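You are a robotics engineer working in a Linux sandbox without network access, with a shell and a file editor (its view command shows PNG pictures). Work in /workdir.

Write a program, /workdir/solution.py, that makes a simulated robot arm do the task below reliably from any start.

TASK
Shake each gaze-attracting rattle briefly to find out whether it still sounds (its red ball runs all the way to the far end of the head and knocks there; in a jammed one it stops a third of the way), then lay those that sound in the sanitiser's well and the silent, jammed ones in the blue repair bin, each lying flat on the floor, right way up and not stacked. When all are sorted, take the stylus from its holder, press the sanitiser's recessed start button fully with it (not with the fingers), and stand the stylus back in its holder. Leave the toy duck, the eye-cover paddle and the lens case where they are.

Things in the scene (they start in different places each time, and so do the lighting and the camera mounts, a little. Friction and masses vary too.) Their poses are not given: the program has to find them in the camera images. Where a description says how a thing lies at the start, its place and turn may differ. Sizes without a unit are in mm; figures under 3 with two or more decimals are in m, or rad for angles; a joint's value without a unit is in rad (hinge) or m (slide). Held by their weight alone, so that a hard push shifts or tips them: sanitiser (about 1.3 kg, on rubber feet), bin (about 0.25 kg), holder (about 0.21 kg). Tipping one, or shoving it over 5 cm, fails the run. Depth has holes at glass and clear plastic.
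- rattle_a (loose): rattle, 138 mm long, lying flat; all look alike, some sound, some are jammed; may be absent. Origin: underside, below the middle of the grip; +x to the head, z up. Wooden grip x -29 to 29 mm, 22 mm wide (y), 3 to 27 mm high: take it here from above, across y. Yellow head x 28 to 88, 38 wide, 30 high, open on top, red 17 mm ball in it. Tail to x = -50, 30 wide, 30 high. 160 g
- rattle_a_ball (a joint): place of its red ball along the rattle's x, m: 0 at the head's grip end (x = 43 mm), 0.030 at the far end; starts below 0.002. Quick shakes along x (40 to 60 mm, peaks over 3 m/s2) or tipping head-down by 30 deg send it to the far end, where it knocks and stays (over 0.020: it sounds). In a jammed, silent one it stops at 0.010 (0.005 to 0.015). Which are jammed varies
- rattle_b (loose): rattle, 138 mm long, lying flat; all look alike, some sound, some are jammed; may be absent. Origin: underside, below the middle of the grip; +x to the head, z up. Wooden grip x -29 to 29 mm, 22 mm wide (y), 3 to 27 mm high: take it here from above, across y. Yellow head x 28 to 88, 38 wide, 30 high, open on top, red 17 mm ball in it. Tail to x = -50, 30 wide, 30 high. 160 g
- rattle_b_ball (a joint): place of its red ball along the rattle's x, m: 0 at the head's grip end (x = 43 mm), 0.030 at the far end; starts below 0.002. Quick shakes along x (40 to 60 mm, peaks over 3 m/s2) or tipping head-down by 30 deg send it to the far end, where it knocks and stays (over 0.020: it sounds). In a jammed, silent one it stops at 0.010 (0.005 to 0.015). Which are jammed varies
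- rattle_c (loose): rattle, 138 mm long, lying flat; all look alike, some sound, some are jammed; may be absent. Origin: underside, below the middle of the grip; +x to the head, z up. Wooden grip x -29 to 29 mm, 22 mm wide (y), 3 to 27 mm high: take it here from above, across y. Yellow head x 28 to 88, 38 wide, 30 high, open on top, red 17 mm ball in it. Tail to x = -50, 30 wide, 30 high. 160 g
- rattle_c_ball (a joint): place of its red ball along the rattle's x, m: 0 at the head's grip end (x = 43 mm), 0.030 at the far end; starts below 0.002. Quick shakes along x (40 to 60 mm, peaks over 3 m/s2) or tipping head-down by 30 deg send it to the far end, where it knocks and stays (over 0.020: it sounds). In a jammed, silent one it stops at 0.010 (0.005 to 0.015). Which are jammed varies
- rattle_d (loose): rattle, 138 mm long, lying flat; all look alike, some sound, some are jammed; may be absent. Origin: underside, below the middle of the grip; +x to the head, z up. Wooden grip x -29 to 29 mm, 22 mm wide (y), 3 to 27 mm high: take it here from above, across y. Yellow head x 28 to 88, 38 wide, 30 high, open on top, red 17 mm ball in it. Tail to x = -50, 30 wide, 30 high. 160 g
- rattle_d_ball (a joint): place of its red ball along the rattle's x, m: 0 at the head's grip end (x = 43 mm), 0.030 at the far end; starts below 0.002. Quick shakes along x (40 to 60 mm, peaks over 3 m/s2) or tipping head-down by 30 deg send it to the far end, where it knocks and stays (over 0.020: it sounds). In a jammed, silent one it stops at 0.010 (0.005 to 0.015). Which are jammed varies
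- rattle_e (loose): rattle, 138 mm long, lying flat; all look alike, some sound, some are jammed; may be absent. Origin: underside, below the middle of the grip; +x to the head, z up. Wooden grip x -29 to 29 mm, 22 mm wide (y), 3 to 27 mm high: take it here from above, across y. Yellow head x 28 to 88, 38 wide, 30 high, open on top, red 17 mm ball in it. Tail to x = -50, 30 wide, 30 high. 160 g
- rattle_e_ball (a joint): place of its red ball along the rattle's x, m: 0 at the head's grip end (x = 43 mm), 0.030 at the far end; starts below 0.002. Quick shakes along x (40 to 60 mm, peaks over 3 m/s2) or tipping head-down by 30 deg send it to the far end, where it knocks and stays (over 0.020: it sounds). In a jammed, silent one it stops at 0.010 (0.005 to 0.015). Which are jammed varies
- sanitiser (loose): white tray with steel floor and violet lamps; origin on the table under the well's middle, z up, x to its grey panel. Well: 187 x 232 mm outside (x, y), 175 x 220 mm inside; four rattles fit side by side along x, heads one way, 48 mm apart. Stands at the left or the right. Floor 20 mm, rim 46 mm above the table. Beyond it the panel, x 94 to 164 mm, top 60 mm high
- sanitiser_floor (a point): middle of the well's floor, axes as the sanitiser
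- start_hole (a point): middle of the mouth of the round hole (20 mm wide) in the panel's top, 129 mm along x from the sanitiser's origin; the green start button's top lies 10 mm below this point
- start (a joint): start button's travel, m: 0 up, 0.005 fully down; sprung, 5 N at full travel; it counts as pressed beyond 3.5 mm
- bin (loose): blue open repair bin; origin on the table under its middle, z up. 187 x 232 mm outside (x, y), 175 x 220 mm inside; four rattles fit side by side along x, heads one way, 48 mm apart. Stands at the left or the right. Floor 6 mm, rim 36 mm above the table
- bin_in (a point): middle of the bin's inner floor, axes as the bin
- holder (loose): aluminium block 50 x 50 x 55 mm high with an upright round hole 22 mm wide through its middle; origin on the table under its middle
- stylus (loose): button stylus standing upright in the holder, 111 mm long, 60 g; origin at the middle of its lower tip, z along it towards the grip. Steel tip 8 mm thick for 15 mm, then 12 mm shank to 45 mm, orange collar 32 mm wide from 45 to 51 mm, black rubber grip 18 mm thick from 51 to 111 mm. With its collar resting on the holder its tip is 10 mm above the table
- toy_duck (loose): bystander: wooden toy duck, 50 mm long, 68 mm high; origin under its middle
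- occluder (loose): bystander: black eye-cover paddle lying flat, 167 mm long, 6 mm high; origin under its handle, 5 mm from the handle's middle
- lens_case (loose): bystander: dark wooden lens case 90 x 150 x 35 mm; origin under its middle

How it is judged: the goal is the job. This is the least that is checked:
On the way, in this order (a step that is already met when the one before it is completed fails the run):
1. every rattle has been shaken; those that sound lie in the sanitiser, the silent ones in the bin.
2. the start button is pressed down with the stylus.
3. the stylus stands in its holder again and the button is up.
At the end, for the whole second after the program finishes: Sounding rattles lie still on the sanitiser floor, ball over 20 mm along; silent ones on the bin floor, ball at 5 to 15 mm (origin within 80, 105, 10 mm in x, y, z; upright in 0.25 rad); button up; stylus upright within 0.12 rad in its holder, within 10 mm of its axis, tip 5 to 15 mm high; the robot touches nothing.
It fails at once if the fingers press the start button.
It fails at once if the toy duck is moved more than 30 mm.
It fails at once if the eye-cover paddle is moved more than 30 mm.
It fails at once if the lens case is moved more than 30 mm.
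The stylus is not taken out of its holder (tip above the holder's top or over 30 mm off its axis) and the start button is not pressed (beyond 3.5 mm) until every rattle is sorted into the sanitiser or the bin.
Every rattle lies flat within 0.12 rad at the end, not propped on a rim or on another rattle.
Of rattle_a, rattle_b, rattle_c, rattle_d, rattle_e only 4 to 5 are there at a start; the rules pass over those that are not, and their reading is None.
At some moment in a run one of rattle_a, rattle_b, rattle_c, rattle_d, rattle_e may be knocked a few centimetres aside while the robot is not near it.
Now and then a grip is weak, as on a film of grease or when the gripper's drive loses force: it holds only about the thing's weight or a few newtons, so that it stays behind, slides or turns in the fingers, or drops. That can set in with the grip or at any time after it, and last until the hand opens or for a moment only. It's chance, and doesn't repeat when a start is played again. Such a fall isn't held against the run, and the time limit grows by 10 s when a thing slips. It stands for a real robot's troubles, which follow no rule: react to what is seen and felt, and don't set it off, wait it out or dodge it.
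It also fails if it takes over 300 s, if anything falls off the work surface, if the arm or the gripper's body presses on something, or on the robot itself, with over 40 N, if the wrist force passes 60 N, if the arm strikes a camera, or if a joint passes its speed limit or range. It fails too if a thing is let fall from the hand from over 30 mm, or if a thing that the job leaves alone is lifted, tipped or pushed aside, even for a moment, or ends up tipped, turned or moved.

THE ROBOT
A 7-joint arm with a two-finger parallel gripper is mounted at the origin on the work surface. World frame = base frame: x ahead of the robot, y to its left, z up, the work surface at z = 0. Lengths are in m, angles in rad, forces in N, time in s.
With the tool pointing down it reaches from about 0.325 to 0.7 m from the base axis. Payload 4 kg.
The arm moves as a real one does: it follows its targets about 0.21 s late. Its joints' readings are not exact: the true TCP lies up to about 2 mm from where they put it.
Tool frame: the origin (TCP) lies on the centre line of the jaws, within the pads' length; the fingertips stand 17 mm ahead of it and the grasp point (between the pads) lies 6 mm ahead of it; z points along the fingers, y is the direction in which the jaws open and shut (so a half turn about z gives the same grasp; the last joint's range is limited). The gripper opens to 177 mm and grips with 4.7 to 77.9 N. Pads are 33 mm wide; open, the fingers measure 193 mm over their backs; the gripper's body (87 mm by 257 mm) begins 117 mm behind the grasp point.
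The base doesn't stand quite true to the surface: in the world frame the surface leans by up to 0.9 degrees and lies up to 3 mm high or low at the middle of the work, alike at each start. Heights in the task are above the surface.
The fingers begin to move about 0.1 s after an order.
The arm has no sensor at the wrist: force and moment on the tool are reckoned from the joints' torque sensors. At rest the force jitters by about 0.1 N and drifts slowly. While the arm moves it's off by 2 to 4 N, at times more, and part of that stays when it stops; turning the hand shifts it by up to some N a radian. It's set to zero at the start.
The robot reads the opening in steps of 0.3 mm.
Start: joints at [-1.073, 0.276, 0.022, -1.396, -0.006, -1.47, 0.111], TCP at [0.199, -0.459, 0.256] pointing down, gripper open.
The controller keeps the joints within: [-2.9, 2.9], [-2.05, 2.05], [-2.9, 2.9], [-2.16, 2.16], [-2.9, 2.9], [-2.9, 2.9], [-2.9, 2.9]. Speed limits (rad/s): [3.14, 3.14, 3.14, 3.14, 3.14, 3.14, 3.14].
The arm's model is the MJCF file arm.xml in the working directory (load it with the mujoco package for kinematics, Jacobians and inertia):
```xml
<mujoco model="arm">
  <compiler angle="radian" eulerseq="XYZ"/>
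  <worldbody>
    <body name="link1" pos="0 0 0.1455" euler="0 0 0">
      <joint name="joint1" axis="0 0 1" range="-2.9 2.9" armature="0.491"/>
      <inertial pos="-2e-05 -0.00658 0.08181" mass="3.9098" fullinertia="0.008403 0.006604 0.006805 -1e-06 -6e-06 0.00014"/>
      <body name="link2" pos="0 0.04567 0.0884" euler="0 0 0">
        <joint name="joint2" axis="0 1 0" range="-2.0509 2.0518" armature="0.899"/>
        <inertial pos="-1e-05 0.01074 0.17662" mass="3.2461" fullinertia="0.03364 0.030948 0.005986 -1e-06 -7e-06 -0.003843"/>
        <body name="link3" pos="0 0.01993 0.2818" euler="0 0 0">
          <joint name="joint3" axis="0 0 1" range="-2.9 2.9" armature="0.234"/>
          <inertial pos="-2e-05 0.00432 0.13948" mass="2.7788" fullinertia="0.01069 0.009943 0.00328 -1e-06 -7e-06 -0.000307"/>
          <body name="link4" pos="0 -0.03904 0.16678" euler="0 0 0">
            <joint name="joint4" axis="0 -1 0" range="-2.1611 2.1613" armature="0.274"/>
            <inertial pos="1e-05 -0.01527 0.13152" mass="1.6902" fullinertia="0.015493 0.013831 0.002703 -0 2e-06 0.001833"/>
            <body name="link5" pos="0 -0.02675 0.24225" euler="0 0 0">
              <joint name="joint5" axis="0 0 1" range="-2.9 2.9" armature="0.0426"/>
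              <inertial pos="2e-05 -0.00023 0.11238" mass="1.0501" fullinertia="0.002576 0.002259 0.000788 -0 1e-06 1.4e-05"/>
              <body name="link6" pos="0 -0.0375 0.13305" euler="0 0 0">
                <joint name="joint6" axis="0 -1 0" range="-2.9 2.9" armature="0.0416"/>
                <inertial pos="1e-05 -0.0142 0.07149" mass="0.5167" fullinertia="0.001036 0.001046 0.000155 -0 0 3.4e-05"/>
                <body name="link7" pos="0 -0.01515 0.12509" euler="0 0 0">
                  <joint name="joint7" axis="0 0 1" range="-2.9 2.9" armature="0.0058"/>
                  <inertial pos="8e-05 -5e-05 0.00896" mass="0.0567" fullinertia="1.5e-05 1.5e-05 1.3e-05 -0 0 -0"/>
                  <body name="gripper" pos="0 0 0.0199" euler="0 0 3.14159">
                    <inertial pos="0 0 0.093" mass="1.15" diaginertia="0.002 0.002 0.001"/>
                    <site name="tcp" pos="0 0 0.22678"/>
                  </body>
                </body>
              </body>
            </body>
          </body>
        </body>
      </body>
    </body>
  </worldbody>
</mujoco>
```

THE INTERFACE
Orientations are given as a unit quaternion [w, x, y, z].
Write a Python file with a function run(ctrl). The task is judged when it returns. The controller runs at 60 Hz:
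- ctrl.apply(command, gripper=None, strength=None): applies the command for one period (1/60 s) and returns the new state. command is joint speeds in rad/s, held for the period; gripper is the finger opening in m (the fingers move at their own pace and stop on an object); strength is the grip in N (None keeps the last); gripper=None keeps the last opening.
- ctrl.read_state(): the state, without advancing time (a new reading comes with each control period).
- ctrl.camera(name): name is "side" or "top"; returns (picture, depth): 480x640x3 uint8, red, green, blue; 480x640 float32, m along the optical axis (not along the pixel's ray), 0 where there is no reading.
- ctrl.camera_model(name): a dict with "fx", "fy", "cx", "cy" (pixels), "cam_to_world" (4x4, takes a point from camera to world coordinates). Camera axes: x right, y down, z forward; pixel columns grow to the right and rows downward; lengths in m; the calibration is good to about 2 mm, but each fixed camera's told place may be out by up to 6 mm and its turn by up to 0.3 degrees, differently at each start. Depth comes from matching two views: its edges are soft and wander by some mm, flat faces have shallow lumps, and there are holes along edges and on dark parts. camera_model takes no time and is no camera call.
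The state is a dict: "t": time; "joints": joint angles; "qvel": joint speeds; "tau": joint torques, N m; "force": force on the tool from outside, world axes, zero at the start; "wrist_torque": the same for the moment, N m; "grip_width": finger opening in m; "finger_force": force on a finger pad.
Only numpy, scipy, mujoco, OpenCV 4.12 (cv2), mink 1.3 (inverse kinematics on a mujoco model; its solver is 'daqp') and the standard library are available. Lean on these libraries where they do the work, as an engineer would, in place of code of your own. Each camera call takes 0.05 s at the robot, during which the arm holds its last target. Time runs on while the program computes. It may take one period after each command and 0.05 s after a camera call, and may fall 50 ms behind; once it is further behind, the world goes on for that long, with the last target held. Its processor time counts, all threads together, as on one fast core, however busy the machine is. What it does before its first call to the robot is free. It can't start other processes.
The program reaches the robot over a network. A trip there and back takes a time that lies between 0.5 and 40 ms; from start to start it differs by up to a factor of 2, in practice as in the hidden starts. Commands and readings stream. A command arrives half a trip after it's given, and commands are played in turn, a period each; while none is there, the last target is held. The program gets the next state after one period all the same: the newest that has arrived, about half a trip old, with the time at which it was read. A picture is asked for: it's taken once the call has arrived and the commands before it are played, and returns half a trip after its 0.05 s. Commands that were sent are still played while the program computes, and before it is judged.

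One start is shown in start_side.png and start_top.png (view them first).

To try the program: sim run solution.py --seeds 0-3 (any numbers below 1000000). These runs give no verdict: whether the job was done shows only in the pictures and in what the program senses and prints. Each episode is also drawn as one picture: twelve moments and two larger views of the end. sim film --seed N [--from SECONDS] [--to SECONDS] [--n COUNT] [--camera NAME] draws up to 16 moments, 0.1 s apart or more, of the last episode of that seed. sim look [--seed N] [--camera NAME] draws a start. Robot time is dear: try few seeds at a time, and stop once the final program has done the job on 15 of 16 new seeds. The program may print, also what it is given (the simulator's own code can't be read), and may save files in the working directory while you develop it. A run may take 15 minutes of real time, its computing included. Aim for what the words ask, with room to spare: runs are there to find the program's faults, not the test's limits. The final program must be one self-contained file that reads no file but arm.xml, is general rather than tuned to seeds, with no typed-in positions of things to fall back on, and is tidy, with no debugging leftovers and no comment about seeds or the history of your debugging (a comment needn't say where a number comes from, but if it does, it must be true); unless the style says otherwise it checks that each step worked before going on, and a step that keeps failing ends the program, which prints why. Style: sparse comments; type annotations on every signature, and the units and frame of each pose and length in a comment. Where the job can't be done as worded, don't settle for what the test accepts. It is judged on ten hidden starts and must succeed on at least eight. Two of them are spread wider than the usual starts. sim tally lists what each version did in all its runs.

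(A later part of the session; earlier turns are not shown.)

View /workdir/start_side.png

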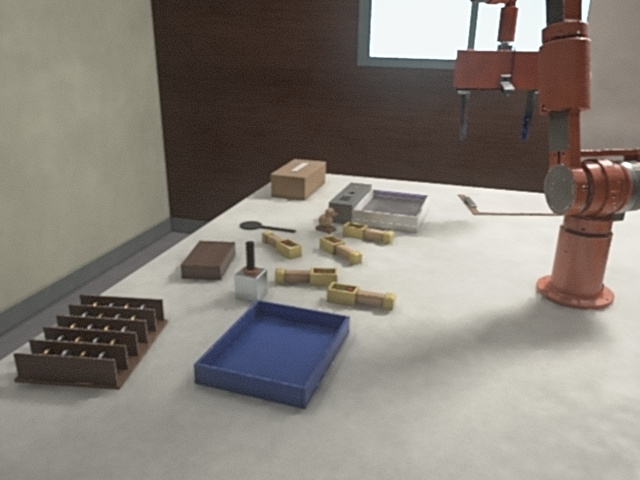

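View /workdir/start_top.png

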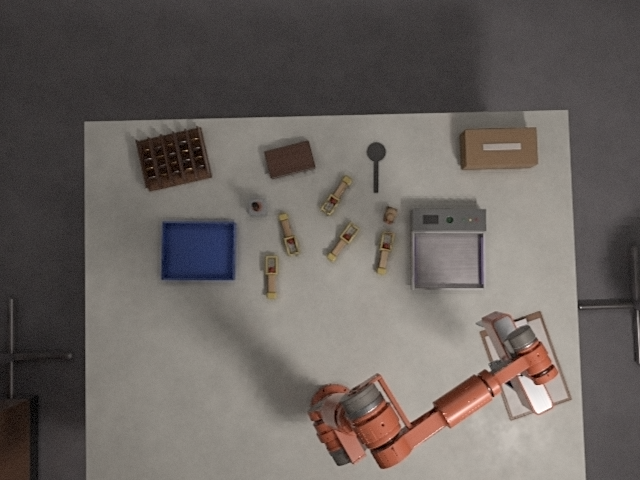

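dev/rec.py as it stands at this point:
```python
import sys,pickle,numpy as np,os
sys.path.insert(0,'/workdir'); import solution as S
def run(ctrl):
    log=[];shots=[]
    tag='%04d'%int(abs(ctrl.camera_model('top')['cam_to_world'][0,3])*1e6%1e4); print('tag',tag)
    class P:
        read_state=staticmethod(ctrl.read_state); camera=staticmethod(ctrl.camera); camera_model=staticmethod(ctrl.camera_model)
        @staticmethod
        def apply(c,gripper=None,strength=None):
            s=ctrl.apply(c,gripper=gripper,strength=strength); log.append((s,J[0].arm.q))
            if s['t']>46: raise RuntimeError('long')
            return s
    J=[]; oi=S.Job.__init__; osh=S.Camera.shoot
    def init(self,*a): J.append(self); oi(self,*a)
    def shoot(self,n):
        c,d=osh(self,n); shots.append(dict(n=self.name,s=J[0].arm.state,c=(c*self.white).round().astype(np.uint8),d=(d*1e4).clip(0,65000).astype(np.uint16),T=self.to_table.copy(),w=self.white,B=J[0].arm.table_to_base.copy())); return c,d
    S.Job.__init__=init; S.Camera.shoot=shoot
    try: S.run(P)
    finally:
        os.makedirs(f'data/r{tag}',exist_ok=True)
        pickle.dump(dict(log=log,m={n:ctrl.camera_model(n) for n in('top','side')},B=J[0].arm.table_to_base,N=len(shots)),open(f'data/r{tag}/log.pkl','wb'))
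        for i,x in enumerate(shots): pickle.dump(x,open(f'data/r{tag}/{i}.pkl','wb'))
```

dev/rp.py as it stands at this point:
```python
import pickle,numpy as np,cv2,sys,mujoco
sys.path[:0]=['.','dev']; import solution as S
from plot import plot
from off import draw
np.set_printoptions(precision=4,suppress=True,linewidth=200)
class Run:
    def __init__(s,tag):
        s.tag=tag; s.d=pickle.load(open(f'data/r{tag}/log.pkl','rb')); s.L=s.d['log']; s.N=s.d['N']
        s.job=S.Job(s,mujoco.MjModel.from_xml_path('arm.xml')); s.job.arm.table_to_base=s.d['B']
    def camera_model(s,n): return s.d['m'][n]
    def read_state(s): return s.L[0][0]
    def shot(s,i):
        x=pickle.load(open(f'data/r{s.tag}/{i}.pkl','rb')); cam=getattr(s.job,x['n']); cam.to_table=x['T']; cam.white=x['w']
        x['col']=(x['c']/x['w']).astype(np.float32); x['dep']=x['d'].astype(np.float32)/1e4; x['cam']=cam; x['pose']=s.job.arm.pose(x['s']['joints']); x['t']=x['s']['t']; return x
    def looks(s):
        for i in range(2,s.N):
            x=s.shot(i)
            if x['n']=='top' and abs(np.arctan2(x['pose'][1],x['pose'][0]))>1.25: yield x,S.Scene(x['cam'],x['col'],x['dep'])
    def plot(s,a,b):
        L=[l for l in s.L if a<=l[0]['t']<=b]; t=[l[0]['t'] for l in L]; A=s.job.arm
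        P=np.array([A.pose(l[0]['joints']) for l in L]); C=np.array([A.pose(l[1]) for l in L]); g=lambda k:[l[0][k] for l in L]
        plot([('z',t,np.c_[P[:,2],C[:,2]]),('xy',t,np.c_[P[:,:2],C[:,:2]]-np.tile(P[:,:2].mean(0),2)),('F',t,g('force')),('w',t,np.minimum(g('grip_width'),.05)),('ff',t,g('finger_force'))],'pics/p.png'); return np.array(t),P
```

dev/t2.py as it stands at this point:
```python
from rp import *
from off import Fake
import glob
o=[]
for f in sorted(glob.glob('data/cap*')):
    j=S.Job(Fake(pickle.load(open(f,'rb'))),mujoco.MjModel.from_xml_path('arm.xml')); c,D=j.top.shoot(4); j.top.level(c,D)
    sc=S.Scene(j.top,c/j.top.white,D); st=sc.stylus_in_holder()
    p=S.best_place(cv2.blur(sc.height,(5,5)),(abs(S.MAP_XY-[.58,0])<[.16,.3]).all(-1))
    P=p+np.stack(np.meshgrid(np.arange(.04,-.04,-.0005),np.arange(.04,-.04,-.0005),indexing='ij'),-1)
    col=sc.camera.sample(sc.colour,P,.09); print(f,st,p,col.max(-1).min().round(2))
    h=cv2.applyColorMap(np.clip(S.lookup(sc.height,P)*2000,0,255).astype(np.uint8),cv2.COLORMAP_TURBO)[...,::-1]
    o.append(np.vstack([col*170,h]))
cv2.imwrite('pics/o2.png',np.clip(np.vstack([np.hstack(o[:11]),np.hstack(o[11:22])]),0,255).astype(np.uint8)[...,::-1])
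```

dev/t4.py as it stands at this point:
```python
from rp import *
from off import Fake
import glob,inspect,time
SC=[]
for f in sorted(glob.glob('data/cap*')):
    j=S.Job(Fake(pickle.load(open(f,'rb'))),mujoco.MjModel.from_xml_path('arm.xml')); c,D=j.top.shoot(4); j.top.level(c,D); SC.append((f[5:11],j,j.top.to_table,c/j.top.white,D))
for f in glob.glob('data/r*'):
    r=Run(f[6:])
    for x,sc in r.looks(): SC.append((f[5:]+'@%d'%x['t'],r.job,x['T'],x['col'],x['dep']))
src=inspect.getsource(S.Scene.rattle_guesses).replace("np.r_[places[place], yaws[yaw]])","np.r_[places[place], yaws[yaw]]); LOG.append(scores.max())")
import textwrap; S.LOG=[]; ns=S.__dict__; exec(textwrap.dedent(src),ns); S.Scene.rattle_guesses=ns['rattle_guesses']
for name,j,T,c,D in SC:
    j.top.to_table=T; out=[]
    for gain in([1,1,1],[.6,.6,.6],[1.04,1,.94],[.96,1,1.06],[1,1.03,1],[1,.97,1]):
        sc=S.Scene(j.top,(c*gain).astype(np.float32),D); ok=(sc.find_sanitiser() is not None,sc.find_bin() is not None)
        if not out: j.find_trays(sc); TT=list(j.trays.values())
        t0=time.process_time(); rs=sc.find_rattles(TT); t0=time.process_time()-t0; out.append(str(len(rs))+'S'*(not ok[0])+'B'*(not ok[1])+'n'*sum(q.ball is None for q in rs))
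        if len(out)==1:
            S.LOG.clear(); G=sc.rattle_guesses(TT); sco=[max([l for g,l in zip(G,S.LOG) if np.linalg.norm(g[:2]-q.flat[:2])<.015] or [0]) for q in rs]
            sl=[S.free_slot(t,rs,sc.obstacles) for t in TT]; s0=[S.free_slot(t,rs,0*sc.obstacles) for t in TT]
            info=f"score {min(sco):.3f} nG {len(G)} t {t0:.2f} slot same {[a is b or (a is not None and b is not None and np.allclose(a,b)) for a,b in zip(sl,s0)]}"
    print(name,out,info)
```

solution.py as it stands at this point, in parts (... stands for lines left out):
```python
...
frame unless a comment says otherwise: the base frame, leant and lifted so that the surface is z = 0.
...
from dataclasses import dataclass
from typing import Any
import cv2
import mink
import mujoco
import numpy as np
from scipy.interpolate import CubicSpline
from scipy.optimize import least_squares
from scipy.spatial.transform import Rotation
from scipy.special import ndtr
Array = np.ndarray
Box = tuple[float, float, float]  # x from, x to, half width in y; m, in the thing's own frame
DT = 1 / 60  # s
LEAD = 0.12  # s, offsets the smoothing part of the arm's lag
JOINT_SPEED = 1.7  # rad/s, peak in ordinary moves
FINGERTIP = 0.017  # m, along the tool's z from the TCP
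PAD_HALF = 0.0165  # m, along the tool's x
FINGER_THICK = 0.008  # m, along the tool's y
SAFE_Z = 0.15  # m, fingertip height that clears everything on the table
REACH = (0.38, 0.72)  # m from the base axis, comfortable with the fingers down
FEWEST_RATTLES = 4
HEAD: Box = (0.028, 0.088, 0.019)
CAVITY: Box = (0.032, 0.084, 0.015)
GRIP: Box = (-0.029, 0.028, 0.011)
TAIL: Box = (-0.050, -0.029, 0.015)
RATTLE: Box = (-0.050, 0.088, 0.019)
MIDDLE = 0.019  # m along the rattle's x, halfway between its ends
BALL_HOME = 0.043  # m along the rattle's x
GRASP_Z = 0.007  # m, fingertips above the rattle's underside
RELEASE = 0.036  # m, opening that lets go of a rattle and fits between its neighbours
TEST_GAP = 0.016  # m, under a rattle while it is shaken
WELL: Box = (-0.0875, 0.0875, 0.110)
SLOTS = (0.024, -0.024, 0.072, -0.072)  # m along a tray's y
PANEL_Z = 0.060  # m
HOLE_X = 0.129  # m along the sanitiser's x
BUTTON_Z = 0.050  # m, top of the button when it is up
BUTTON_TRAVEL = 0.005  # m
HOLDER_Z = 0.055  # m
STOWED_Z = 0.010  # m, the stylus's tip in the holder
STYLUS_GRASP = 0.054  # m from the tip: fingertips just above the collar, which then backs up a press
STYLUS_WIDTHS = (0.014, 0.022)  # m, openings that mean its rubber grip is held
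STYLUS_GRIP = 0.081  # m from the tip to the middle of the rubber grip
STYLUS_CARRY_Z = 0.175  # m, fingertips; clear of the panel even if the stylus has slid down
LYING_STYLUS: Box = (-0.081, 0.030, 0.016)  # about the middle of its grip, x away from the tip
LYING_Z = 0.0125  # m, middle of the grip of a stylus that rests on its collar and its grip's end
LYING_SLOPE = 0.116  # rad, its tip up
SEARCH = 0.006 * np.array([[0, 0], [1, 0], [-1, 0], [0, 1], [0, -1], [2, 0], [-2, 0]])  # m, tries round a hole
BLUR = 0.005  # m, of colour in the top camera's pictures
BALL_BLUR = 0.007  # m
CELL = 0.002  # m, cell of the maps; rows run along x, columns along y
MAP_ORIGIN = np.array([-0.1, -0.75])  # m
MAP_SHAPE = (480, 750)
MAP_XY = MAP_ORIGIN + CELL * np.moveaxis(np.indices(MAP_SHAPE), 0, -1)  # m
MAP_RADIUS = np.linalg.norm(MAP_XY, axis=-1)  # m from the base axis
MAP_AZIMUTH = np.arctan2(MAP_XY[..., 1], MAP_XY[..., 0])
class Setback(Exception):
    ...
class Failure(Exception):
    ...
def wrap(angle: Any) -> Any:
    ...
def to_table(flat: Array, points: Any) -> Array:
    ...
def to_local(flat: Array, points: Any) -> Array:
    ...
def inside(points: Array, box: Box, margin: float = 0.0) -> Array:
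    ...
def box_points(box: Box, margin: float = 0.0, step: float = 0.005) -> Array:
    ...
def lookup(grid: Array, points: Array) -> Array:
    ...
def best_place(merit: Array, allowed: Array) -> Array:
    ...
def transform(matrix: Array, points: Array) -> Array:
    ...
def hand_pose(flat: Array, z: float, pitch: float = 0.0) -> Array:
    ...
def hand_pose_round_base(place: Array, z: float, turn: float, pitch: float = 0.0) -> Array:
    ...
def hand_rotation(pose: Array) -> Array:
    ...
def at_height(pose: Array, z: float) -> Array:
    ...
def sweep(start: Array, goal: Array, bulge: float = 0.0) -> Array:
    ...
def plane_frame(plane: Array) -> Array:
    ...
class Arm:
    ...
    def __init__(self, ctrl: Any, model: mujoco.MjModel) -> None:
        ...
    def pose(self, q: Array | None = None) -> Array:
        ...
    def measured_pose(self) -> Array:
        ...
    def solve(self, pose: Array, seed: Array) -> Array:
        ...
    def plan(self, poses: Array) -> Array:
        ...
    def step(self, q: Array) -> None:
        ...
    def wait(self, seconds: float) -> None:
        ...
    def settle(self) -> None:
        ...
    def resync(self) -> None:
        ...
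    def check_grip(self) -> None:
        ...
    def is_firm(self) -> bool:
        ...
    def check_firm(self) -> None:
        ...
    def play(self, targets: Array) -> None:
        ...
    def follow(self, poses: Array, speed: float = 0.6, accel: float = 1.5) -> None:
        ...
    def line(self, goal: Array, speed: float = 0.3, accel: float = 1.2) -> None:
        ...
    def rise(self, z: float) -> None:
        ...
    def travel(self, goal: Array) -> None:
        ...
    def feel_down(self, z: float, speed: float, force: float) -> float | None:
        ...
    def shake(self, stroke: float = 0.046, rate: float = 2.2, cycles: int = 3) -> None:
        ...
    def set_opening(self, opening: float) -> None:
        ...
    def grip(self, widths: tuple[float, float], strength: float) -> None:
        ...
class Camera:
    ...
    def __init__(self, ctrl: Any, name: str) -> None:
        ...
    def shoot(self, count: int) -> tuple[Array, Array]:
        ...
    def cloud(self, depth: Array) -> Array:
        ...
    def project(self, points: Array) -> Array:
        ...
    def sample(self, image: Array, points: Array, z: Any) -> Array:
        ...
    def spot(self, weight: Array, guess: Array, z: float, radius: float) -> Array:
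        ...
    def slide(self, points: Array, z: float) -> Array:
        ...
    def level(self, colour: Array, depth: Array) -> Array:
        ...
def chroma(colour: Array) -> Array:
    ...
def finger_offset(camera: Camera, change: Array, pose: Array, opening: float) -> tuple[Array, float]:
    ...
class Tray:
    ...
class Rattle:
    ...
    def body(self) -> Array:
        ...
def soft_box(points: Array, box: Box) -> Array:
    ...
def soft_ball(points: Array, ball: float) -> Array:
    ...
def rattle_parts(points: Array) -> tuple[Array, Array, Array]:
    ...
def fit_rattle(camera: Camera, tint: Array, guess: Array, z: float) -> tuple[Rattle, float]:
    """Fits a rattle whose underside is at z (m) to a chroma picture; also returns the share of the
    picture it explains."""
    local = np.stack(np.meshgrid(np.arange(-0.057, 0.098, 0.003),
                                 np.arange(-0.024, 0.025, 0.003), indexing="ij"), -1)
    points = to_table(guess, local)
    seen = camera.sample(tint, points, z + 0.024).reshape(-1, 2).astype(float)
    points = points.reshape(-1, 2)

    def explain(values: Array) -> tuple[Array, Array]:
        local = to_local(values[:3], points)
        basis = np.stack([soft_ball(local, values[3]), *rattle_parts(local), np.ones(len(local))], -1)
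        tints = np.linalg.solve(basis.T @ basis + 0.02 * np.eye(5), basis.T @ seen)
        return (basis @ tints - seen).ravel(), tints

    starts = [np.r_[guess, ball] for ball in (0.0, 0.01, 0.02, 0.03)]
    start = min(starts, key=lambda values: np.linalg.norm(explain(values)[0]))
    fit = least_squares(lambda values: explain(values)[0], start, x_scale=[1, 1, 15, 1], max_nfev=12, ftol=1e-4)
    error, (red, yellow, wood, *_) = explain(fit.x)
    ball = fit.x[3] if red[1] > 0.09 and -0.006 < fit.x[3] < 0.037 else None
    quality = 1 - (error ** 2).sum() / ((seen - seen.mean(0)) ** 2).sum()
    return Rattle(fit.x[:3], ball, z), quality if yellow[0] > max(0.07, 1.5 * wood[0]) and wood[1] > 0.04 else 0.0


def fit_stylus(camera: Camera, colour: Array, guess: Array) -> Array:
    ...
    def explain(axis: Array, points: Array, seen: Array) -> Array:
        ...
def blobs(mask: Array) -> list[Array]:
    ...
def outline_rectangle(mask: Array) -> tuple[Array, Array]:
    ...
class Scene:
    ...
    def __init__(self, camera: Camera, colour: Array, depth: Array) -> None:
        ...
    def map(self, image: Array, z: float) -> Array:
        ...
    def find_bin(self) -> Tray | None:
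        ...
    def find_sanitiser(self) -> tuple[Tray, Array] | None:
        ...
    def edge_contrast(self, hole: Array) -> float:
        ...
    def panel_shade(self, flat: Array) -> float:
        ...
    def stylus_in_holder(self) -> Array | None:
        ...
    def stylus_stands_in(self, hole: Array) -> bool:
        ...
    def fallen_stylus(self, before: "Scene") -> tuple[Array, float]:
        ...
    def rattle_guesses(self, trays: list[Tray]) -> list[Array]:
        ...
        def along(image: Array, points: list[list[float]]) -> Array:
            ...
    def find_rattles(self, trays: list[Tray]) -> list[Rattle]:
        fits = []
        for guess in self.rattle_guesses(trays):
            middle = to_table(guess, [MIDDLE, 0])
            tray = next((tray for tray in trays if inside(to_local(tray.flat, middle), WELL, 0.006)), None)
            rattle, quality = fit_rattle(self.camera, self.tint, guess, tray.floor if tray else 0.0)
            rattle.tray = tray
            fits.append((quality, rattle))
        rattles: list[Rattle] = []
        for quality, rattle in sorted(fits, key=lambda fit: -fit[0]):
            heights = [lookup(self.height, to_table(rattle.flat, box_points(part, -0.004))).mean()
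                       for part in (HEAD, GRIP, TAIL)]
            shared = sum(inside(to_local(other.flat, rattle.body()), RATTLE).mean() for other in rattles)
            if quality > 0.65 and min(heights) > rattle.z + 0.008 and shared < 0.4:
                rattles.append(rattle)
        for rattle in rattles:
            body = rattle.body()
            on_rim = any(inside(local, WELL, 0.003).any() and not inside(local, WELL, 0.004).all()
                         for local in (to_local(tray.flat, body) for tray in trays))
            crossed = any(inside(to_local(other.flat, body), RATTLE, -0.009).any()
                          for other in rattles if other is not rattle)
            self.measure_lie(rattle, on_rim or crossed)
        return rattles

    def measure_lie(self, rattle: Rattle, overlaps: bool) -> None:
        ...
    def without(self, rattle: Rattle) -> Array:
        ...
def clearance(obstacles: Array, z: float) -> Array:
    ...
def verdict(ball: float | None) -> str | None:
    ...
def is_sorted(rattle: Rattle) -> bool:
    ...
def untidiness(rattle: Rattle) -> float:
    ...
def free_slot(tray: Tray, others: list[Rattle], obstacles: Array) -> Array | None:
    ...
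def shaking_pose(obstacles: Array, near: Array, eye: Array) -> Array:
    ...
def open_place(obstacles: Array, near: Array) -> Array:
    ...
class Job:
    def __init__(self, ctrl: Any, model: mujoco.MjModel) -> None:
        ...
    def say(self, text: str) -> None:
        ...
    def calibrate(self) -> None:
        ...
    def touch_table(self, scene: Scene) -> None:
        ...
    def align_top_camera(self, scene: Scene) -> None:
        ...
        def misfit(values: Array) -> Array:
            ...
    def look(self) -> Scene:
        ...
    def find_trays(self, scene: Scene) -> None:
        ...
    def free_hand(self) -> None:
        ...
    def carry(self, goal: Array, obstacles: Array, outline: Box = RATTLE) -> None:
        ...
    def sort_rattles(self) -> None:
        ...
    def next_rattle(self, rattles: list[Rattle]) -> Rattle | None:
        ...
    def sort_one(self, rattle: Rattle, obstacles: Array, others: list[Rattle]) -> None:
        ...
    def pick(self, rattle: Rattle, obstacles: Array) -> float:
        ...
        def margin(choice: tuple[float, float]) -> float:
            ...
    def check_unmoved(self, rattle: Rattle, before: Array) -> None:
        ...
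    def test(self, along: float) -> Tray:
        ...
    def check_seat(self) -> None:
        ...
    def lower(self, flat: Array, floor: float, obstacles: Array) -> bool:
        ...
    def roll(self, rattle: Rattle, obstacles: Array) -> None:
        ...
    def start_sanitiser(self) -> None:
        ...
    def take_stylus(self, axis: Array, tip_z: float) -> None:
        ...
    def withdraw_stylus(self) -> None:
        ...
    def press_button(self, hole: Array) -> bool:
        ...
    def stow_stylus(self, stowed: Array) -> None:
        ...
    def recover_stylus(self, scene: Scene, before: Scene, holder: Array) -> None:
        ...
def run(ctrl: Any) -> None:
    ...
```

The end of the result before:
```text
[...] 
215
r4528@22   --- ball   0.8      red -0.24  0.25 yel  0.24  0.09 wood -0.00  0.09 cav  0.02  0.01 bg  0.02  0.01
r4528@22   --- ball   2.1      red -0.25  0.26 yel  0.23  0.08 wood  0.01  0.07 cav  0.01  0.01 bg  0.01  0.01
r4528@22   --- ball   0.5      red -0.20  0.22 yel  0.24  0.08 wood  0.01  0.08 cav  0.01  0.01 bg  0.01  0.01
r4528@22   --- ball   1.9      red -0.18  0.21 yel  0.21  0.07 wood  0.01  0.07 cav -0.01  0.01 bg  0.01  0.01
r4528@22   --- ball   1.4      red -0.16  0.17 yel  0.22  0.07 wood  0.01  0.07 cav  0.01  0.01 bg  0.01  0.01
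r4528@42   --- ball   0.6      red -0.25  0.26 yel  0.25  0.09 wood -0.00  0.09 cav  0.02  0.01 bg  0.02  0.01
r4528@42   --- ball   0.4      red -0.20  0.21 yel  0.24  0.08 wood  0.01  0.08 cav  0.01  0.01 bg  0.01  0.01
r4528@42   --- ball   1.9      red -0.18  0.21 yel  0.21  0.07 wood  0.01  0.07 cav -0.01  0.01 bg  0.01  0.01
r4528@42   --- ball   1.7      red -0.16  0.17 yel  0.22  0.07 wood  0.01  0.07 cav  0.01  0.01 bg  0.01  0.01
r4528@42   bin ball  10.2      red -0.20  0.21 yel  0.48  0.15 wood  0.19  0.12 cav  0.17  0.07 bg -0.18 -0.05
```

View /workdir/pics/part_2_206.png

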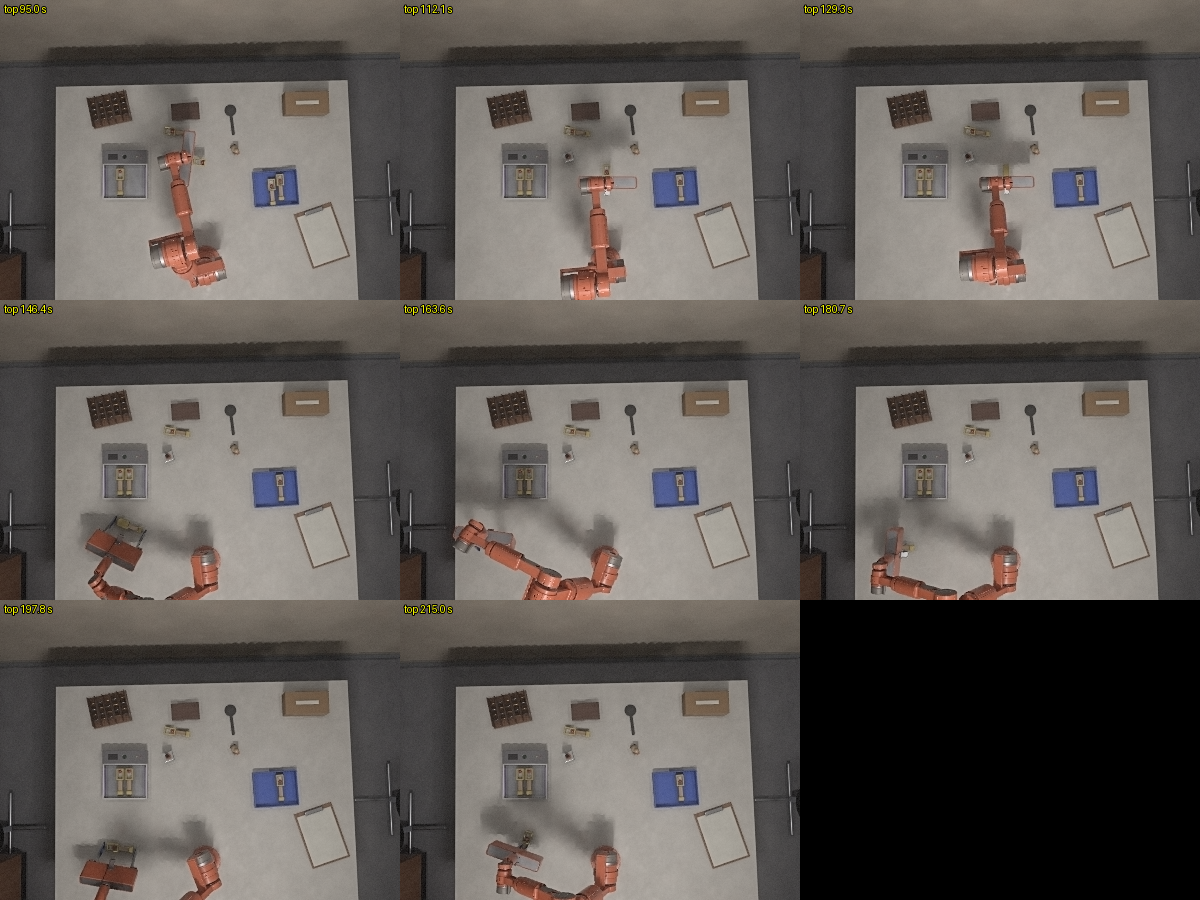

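```bash
cd /workdir && sed -i "s/s\['t'\]>46/s['t']>104/" dev/rec.py && sim run dev/rec.py --seeds 206 2>&1 | tail -14; cat dev/off.py
```

```text
                     ~~~~~~~~~~~~~~~^^^^^^^^^^^^^^^^^^^^^^^^^^^^^^^^^^^^^^^^^^^^^^^^^^^^^
      File "/workdir/dev/rec.py", line 11, in apply
        if s['t']>104: raise RuntimeError('long')
                       ^^^^^^^^^^^^^^^^^^^^^^^^^^
    RuntimeError: long
    tag 4528
      19.3 s  top camera corrected by +0.9, -0.9 mm
      34.6 s  shaken: the ball is 8.8 mm along
      54.1 s  shaken: the ball is 30.0 mm along
      71.6 s  shaken: the ball is 9.1 mm along
      92.6 s  shaken: the ball is 30.4 mm along
     100.8 s  a rattle is not right way up
seed 206 drawn, picture: /workdir/pics/film_54_206.png
1 run
import pickle,glob,numpy as np,cv2,sys,time
sys.path.insert(0,'.'); import solution as S, mujoco
np.set_printoptions(precision=4,suppress=True,linewidth=200)
class Fake:
    def __init__(s,d): s.d=d; s.i=0
    def camera_model(s,n): return s.d[n+'_m']
    def camera(s,n): s.i+=1; return s.d[n][s.i%len(s.d[n])]
    def read_state(s): return s.d['state']
def draw(sc,rs,trays,pts):
    I=np.clip(sc.map(sc.colour,.03)*170,0,255).astype(np.uint8)[...,::-1]; I=cv2.resize(I,None,fx=2,fy=2)
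    px=lambda p:((((np.asarray(p)-S.MAP_ORIGIN)/S.CELL+.5)*2-.5)[...,::-1]*16).astype(np.int32)
    def box(f,b,c): cv2.polylines(I,[px(S.to_table(f,[[b[0],b[2]],[b[1],b[2]],[b[1],-b[2]],[b[0],-b[2]]]))],True,c,1,cv2.LINE_AA,4)
    for r in rs:
        for b in(S.HEAD,S.TAIL): box(r.flat,b,(0,0,255) if not S.is_sorted(r) else (0,200,0))
    for t in trays: box(t.flat,S.WELL,(0,255,255))
    for p in pts: cv2.circle(I,tuple(px(p).tolist()),32,(0,255,0),-1,cv2.LINE_AA,4)
    return I[150:910,100:1400][::-1,::-1]
if __name__=='__main__':
  o=[]
  for f in sorted(glob.glob('data/cap*')):
    d=pickle.load(open(f,'rb')); j=S.Job(Fake(d),mujoco.MjModel.from_xml_path('arm.xml'))
    c,D=j.top.shoot(4); j.top.level(c,D); t0=time.process_time()
    sc=S.Scene(j.top,c/j.top.white,D); t1=time.process_time(); j.find_trays(sc); t2=time.process_time(); rs=sc.find_rattles(list(j.trays.values())); t3=time.process_time(); st=sc.stylus_in_holder()
    t4=time.process_time(); sp=S.shaking_pose(sc.without(rs[0]),rs[0].flat[:2],j.top.to_table[:2,3]); t5=time.process_time()
    print(f,np.diff([t0,t1,t2,t3,t4,t5]),[t.flat for t in j.trays.values()],j.hole,st,sp)
    print(len(sc.rattle_guesses(list(j.trays.values()))))
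    for r in rs: print('  ',r.flat,np.hypot(*r.flat[:2]).round(3),r.ball,r.z,r.pitch,S.fit_rattle(j.top,sc.tint,r.flat,0)[1])
    o.append(draw(sc,rs+[S.Rattle(sp[[0,1,3]],None)],j.trays.values(),[j.hole,st]))
  cv2.imwrite('pics/o.png',np.vstack([np.hstack(o[i:i+2]) for i in(0,2,4)]))
  a=j.arm; q0=a.q
  for r in(.38,.5,.6,.72,.75):
    for rho in(3.05,3.14,3.24,3.25):
        try:
            a.q=q0; t=time.process_time(); a.q=a.plan(S.sweep(a.pose(),np.array([r,0,.15,rho,0])))[-1]; t=time.process_time()-t
            q=a.plan(np.linspace(a.pose(),np.array([r,0,.007,rho,0]),7))[-1]; print(r,rho,a.q.round(2),q.round(2),a.pose(q),round(t,3))
        except S.Setback as e: print(r,rho,e)
```

```bash
cd /workdir && cat > dev/t7.py <<'E'
from rp import *
r=Run('4528'); L=list(r.looks()); r.job.find_trays(L[0][1]); x,sc=L[-1]; print(x['t']); r.job.find_trays(sc); T=list(r.job.trays.values())
for g in sc.rattle_guesses(T):
    m=S.to_table(g,[S.MIDDLE,0])
    if S.inside(S.to_local(r.job.trays['bin'].flat,m),S.WELL):
        q,k=S.fit_rattle(sc.camera,sc.tint,g,.006); print(g,q.flat,q.ball,round(k,3))
rs=sc.find_rattles(T)
for q in rs: print(q.flat,q.ball,q.tray and q.tray.name)
cv2.imwrite('pics/o.png',cv2.resize(draw(sc,rs,T,[])[250:650,800:1200],None,fx=2,fy=2))
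E
python dev/t7.py
```

```text
100.7667
[ 0.34  -0.362  0.   ] [ 0.3376 -0.3606 -0.0005] None 0.773
[ 0.364 -0.402  0.   ] [ 0.3618 -0.405   0.0587] 0.008475003502209906 0.876
[ 0.38   -0.362  -2.8798] [ 0.3736 -0.3694 -2.872 ] None 0.303
[ 0.388  -0.398  -3.0107] [ 0.4151 -0.399  -3.0449] None 0.0
[ 0.412  -0.394   2.8798] [ 0.4    -0.3958  2.9129] None 0.371
[ 0.36   -0.374  -0.3927] [ 0.3447 -0.3831 -0.2837] 0.029229650534102626 0.0
[ 0.34   -0.398   0.2618] [ 0.3601 -0.3978  0.3205] None 0.499
[ 0.4    -0.374  -3.1416] [ 0.4067 -0.3759 -2.8553] None 0.0
[ 0.364  -0.346  -2.8798] [ 0.3699 -0.3549 -3.0223] None 0.0
[ 0.32   -0.374  -0.2618] [ 0.3331 -0.3835 -0.0011] None 0.0
[0.6811 0.1197 1.3894] 0.0008517645055139133 None
[ 0.4081  0.4401 -0.0051] 0.028844187172058357 sanitiser
[ 0.408   0.3932 -0.0009] 0.02924653960451968 sanitiser
[ 0.3618 -0.405   0.0587] 0.008475003502209906 bin
[ 0.3376 -0.3606 -0.0005] None bin
```

View /workdir/pics/o.png

```bash
cd /workdir && cat > dev/t8.py <<'E'
from rp import *
import inspect
r=Run('4528'); L=list(r.looks()); x,sc=L[-1]
src=inspect.getsource(S.fit_rattle).replace("    ball = fit","    print(explain(fit.x)[1].T,fit.x,fit.nfev,[round(np.linalg.norm(explain(v)[0]),3) for v in starts])\n    ball = fit",1); exec(src,S.__dict__)
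for g in([.34,-.362,0],[.3376,-.3606,0],[.364,-.402,0]): print(S.fit_rattle(sc.camera,sc.tint,np.array(g),.006))
P=np.stack(np.meshgrid(np.arange(.47,.27,-.0005),np.arange(-.30,-.46,-.0005),indexing='ij'),-1)
c=sc.camera.sample(sc.colour,P,.03); t=sc.camera.sample(sc.tint,P,.03)
g=lambda a:np.dstack([np.clip(128+a*400,0,255)]*3)
cv2.imwrite('pics/o2.png',np.hstack([np.clip(c[...,::-1]*250,0,255),g(t[...,0]),g(t[...,1])]).astype(np.uint8))
E
python dev/t8.py
```

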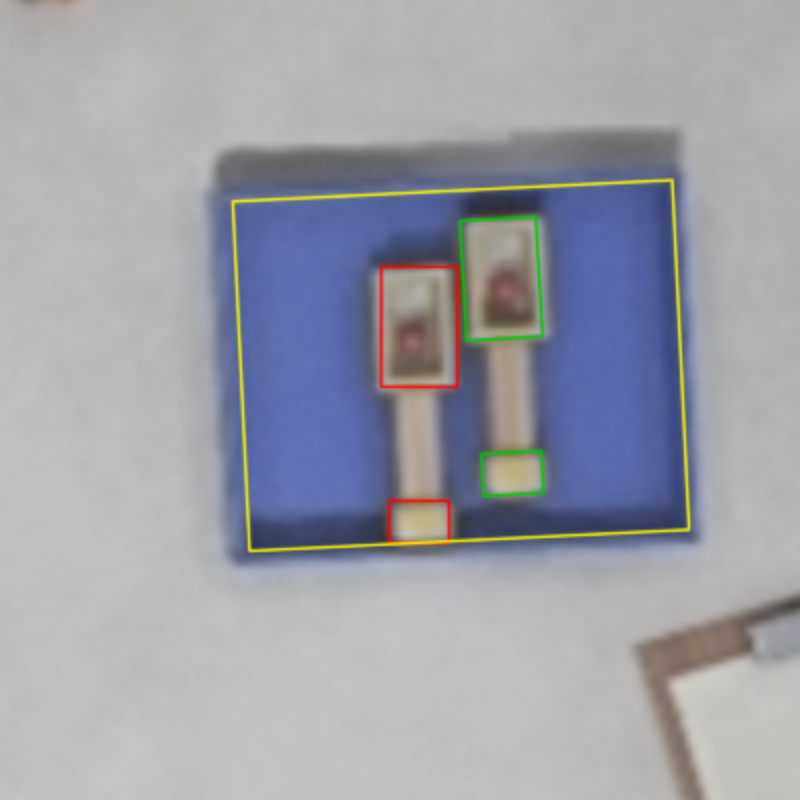

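```text
[[ 0.1681  0.5268  0.1615  0.0621 -0.1645]
 [-0.1504  0.1149  0.1132  0.1573 -0.0382]] [ 0.3376 -0.3606 -0.0005  0.0298] 6 [np.float64(1.705), np.float64(1.718), np.float64(1.811), np.float64(1.686)]
(Rattle(flat=array([ 0.3376, -0.3606, -0.0005]), ball=None, z=0.006, pitch=0.0, propped=False, tray=None), np.float64(0.7730011076375006))
[[-0.2078  0.4931  0.1647  0.1603 -0.1661]
 [ 0.2362  0.1611  0.1192  0.0626 -0.0431]] [ 0.3372 -0.3603  0.0106  0.008 ] 5 [np.float64(1.515), np.float64(1.367), np.float64(1.609), np.float64(1.439)]
(Rattle(flat=array([ 0.3372, -0.3603,  0.0106]), ball=np.float64(0.007997795099258444), z=0.006, pitch=0.0, propped=False, tray=None), np.float64(0.8337153963285708))
[[-0.2453  0.4994  0.1758  0.1777 -0.1755]
 [ 0.2469  0.1602  0.1315  0.0689 -0.0429]] [ 0.3618 -0.405   0.0587  0.0085] 5 [np.float64(1.82), np.float64(1.735), np.float64(1.974), np.float64(1.806)]
(Rattle(flat=array([ 0.3618, -0.405 ,  0.0587]), ball=np.float64(0.008475003502203217), z=0.006, pitch=0.0, propped=False, tray=None), np.float64(0.8762316462870898))
```

```bash
cd /workdir && cp solution.py /tmp/old_solution.py && python - <<'E'
s=open('solution.py').read()
s=s.replace("""    start = min(starts, key=lambda values: np.linalg.norm(explain(values)[0]))
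""","""    start = max(starts, key=lambda values: explain(values)[1][0] @ [-1, 1])  # the ball is red, not yellow
""")
open('solution.py','w').write(s)
E
cat > dev/t9.py <<'E'
from rp import *
from off import Fake
import glob,sys
sys.path.insert(0,'/tmp'); import old_solution as O
SC=[]
for f in sorted(glob.glob('data/cap*'))[::2]:
    j=S.Job(Fake(pickle.load(open(f,'rb'))),mujoco.MjModel.from_xml_path('arm.xml')); c,D=j.top.shoot(4); j.top.level(c,D); SC.append((f[5:11],j,j.top.to_table,c/j.top.white,D))
for f in glob.glob('data/r*'):
    r=Run(f[6:])
    for x,sc in r.looks(): SC.append((f[5:]+'@%d'%x['t'],r.job,x['T'],x['col'],x['dep']))
rng=np.random.default_rng(0); n=0; bad={'new':0,'old':0}
for name,j,T,c,D in SC:
    j.top.to_table=T; sc=S.Scene(j.top,c.astype(np.float32),D); j.find_trays(sc); rs=sc.find_rattles(list(j.trays.values()))
    if any(q.ball is None for q in rs): print(name,'NONE')
    for q in rs:
        if q.ball is None: continue
        for k in range(5):
            g=np.r_[S.to_table(q.flat,rng.uniform(-1,1,2)*[.008,.005]),q.flat[2]+rng.uniform(-.1,.1)]; n+=1
            for key,M in(('new',S),('old',O)):
                p,k=M.fit_rattle(j.top,sc.tint,g,q.z)
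                if p.ball is None or abs(p.ball-q.ball)>.002 or k<.65:
                    bad[key]+=1
                    if key=='new': print(name,q.tray and q.tray.name,round(q.ball,4),p.ball,round(k,2),S.to_local(q.flat,g[:2]),round(g[2]-q.flat[2],2),S.to_local(q.flat,p.flat[:2]))
print(n,bad)
E
time python dev/t9.py
```

```text
r4847@59 bin 0.0105 0.008277312367984338 0.7 [0.0062 0.0038] 0.01 [0.0001 0.0002]
r4847@59 bin 0.0105 0.008345853702729486 0.72 [ 0.0033 -0.0005] 0.06 [-0.      0.0001]
r4847@158 sanitiser -0.0049 None 0.53 [ 0.0076 -0.0042] -0.07 [ 0.0035 -0.0007]
r4847@158 sanitiser -0.0049 None 0.6 [0.0058 0.0026] -0.03 [-0.0046 -0.0013]
r4847@158 sanitiser -0.0049 None 0.59 [0.0013 0.0031] -0.07 [-0.0032 -0.001 ]
r1817@193 bin 0.0101 0.009552242141764724 0.61 [-0.003  -0.0046] -0.07 [ 0.0004 -0.0005]
915 {'new': 6, 'old': 64}

real	1m51.489s
user	1m44.932s
sys	0m8.155s
```

```bash
cd /workdir && python - <<'E'
s=open('solution.py').read()
s=s.replace("""            rattle, quality = fit_rattle(self.camera, self.tint, guess, tray.floor if tray else 0.0)
""","""            rattle, quality = fit_rattle(self.camera, self.tint, guess, tray.floor if tray else 0.0)
            if quality > 0.45:  # once more, with the patch centred on it
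                rattle, quality = fit_rattle(self.camera, self.tint, rattle.flat, rattle.z)
""")
open('solution.py','w').write(s)
s=open('dev/t4.py').read()
s=s.replace("        if len(out)==1:","        if len(out)==1:\n            QQ=min(S.fit_rattle(j.top,sc.tint,q.flat,q.z)[1] for q in rs)").replace('info=f"score','info=f"Q {QQ:.2f} score')
open('dev/t4.py','w').write(s)
E
python dev/t4.py | cut -c1-110
```

```text
cap0_9 ['4', '4', '4', '4', '4', '4'] Q 0.97 score 0.124 nG 18 t 0.99 slot same [True, True]
cap10_ ['5', '5', '5', '5', '5', '5'] Q 0.97 score 0.125 nG 18 t 0.79 slot same [True, True]
cap11_ ['4', '4', '4', '4', '4', '4'] Q 0.97 score 0.139 nG 18 t 0.84 slot same [True, True]
cap12_ ['4', '4', '4', '4', '4', '4'] Q 0.97 score 0.119 nG 18 t 1.16 slot same [True, True]
cap13_ ['4', '4', '4', '4', '4', '4'] Q 0.96 score 0.097 nG 15 t 0.64 slot same [True, True]
cap14_ ['4', '4', '4', '4', '4', '4'] Q 0.97 score 0.116 nG 18 t 0.76 slot same [True, True]
cap15_ ['4', '4', '4', '4', '4', '4'] Q 0.96 score 0.126 nG 18 t 0.77 slot same [True, True]
cap16_ ['4', '4', '4', '4', '4', '4'] Q 0.97 score 0.113 nG 17 t 1.07 slot same [True, True]
cap17_ ['4', '4', '4', '4', '4', '2'] Q 0.97 score 0.091 nG 18 t 0.95 slot same [True, True]
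cap18_ ['4', '4', '4', '4', '4', '4'] Q 0.96 score 0.088 nG 18 t 0.75 slot same [True, True]
cap19_ ['5', '5', '5', '5', '5', '5'] Q 0.96 score 0.149 nG 18 t 0.92 slot same [True, True]
cap1_9 ['4', '4', '4', '4', '4', '4'] Q 0.97 score 0.146 nG 16 t 0.81 slot same [True, True]
cap20_ ['5', '5', '5', '5', '5', '5'] Q 0.97 score 0.150 nG 18 t 1.21 slot same [True, True]
cap21_ ['5', '5', '5', '5', '5', '5'] Q 0.96 score 0.116 nG 18 t 1.06 slot same [True, True]
cap2_9 ['4', '4', '4', '4', '4', '4'] Q 0.95 score 0.101 nG 18 t 0.77 slot same [True, True]
cap3_9 ['4', '4', '4', '4', '4', '4'] Q 0.97 score 0.148 nG 18 t 0.97 slot same [True, True]
cap4_2 ['4', '4', '4', '4', '4', '4'] Q 0.96 score 0.107 nG 18 t 0.80 slot same [True, True]
cap5_2 ['4', '4', '4', '4', '4', '4'] Q 0.95 score 0.098 nG 18 t 0.93 slot same [True, True]
cap6_7 ['4', '4', '4', '4', '4', '4'] Q 0.96 score 0.122 nG 18 t 0.77 slot same [True, True]
cap7_7 ['4', '4', '4', '4', '4', '4'] Q 0.96 score 0.106 nG 18 t 0.82 slot same [True, True]
cap8_7 ['5', '5', '5', '5', '5', '5'] Q 0.97 score 0.133 nG 18 t 0.82 slot same [True, True]
cap9_7 ['5', '5', '5', '5S', '5', '5'] Q 0.97 score 0.129 nG 18 t 1.56 slot same [True, True]
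r4847@24 ['4', '4', '4', '4', '4', '4'] Q 0.94 score 0.100 nG 18 t 0.76 slot same [True, True]
r4847@41 ['4', '4', '4', '4', '4', '4'] Q 0.92 score 0.103 nG 18 t 1.30 slot same [True, True]
r4847@59 ['4', '4', '4', '4', '4', '4'] Q 0.72 score 0.107 nG 18 t 1.06 slot same [True, True]
r4847@73 ['4', '4', '4', '4', '4', '3'] Q 0.92 score 0.080 nG 18 t 0.96 slot same [True, True]
r4847@89 ['4', '4', '4', '4', '4', '4'] Q 0.92 score 0.108 nG 17 t 1.22 slot same [True, True]
r4847@99 ['4', '4', '4', '4', '4', '4'] Q 0.93 score 0.108 nG 18 t 1.41 slot same [True, True]
r4847@119 ['4', '4', '4', '4', '4', '4'] Q 0.93 score 0.106 nG 18 t 1.18 slot same [True, True]
r4847@138 ['4', '4', '4', '4', '4', '4'] Q 0.92 score 0.119 nG 18 t 1.30 slot same [True, True]
r4847@141 ['4', '4', '4', '4', '4', '4'] Q 0.92 score 0.120 nG 18 t 1.23 slot same [True, True]
r4847@158 ['4S', '3S', '3S', '3S', '3S', '4Sn'] Q 0.71 score 0.108 nG 18 t 1.40 slot same [True, True]
r4847@175 ['4', '4', '4', '4', '4', '4'] Q 0.85 score 0.125 nG 18 t 0.80 slot same [True, True]
r4847@193 ['4', '4', '4', '4', '4', '4'] Q 0.85 score 0.124 nG 18 t 0.85 slot same [True, True]
r4847@196 ['4', '4', '4', '4', '4', '4'] Q 0.84 score 0.123 nG 18 t 1.19 slot same [True, True]
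r4528@22 ['5', '5', '5', '5', '5', '5'] Q 0.96 score 0.075 nG 18 t 1.47 slot same [True, True]
r4528@43 ['5', '5', '5', '5', '5', '5'] Q 0.93 score 0.075 nG 18 t 1.42 slot same [True, True]
r4528@61 ['5', '5', '5', '5', '5', '5'] Q 0.93 score 0.095 nG 18 t 0.81 slot same [True, True]
r4528@80 ['5', '5B', '5B', '5', '5', '5'] Q 0.83 score 0.097 nG 18 t 1.15 slot same [True, True]
r4528@100 ['5', '5', '5', '5', '5', '5'] Q 0.86 score 0.095 nG 18 t 0.94 slot same [True, True]
r1817@23 ['4', '4', '4', '4', '4', '4'] Q 0.96 score 0.122 nG 18 t 0.96 slot same [True, True]
r1817@44 ['4', '4', '4', '4', '4', '4'] Q 0.86 score 0.122 nG 18 t 1.27 slot same [True, True]
r1817@58 ['4', '4', '4', '4', '4', '4'] Q 0.96 score 0.115 nG 18 t 0.78 slot same [True, True]
r1817@76 ['4', '4', '4', '4', '4', '4'] Q 0.96 score 0.117 nG 18 t 0.95 slot same [True, True]
r1817@84 ['4', '4', '4', '4', '4', '4'] Q 0.96 score 0.115 nG 18 t 0.94 slot same [True, True]
r1817@102 ['4', '4', '4', '4', '4', '4'] Q 0.96 score 0.117 nG 18 t 0.83 slot same [True, True]
r1817@125 ['4', '4', '4', '4', '4', '4'] Q 0.96 score 0.107 nG 18 t 0.86 slot same [True, True]
r1817@142 ['4', '4', '4', '4', '4', '4'] Q 0.86 score 0.121 nG 18 t 0.84 slot same [True, True]
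r1817@163 ['4', '4', '4', '4', '4', '4'] Q 0.86 score 0.128 nG 18 t 1.34 slot same [True, True]
r1817@166 ['4', '4', '4', '4', '4', '4'] Q 0.86 score 0.129 nG 18 t 1.36 slot same [True, True]
r1817@190 ['4', '4', '4', '4', '4', '4'] Q 0.86 score 0.130 nG 18 t 1.25 slot same [True, True]
r1817@193 ['4', '4', '4', '4', '4', '4'] Q 0.86 score 0.127 nG 18 t 1.34 slot same [True, True]
r5070@21 ['4', '4', '4', '4', '4', '4'] Q 0.95 score 0.098 nG 18 t 0.94 slot same [True, True]
r5070@33 ['3', '3', '3', '3', '3', '3'] Q 0.96 score 0.098 nG 14 t 1.09 slot same [True, True]
r5070@38 ['4', '4', '4', '4', '4', '4'] Q 0.96 score 0.095 nG 18 t 0.73 slot same [True, True]
```

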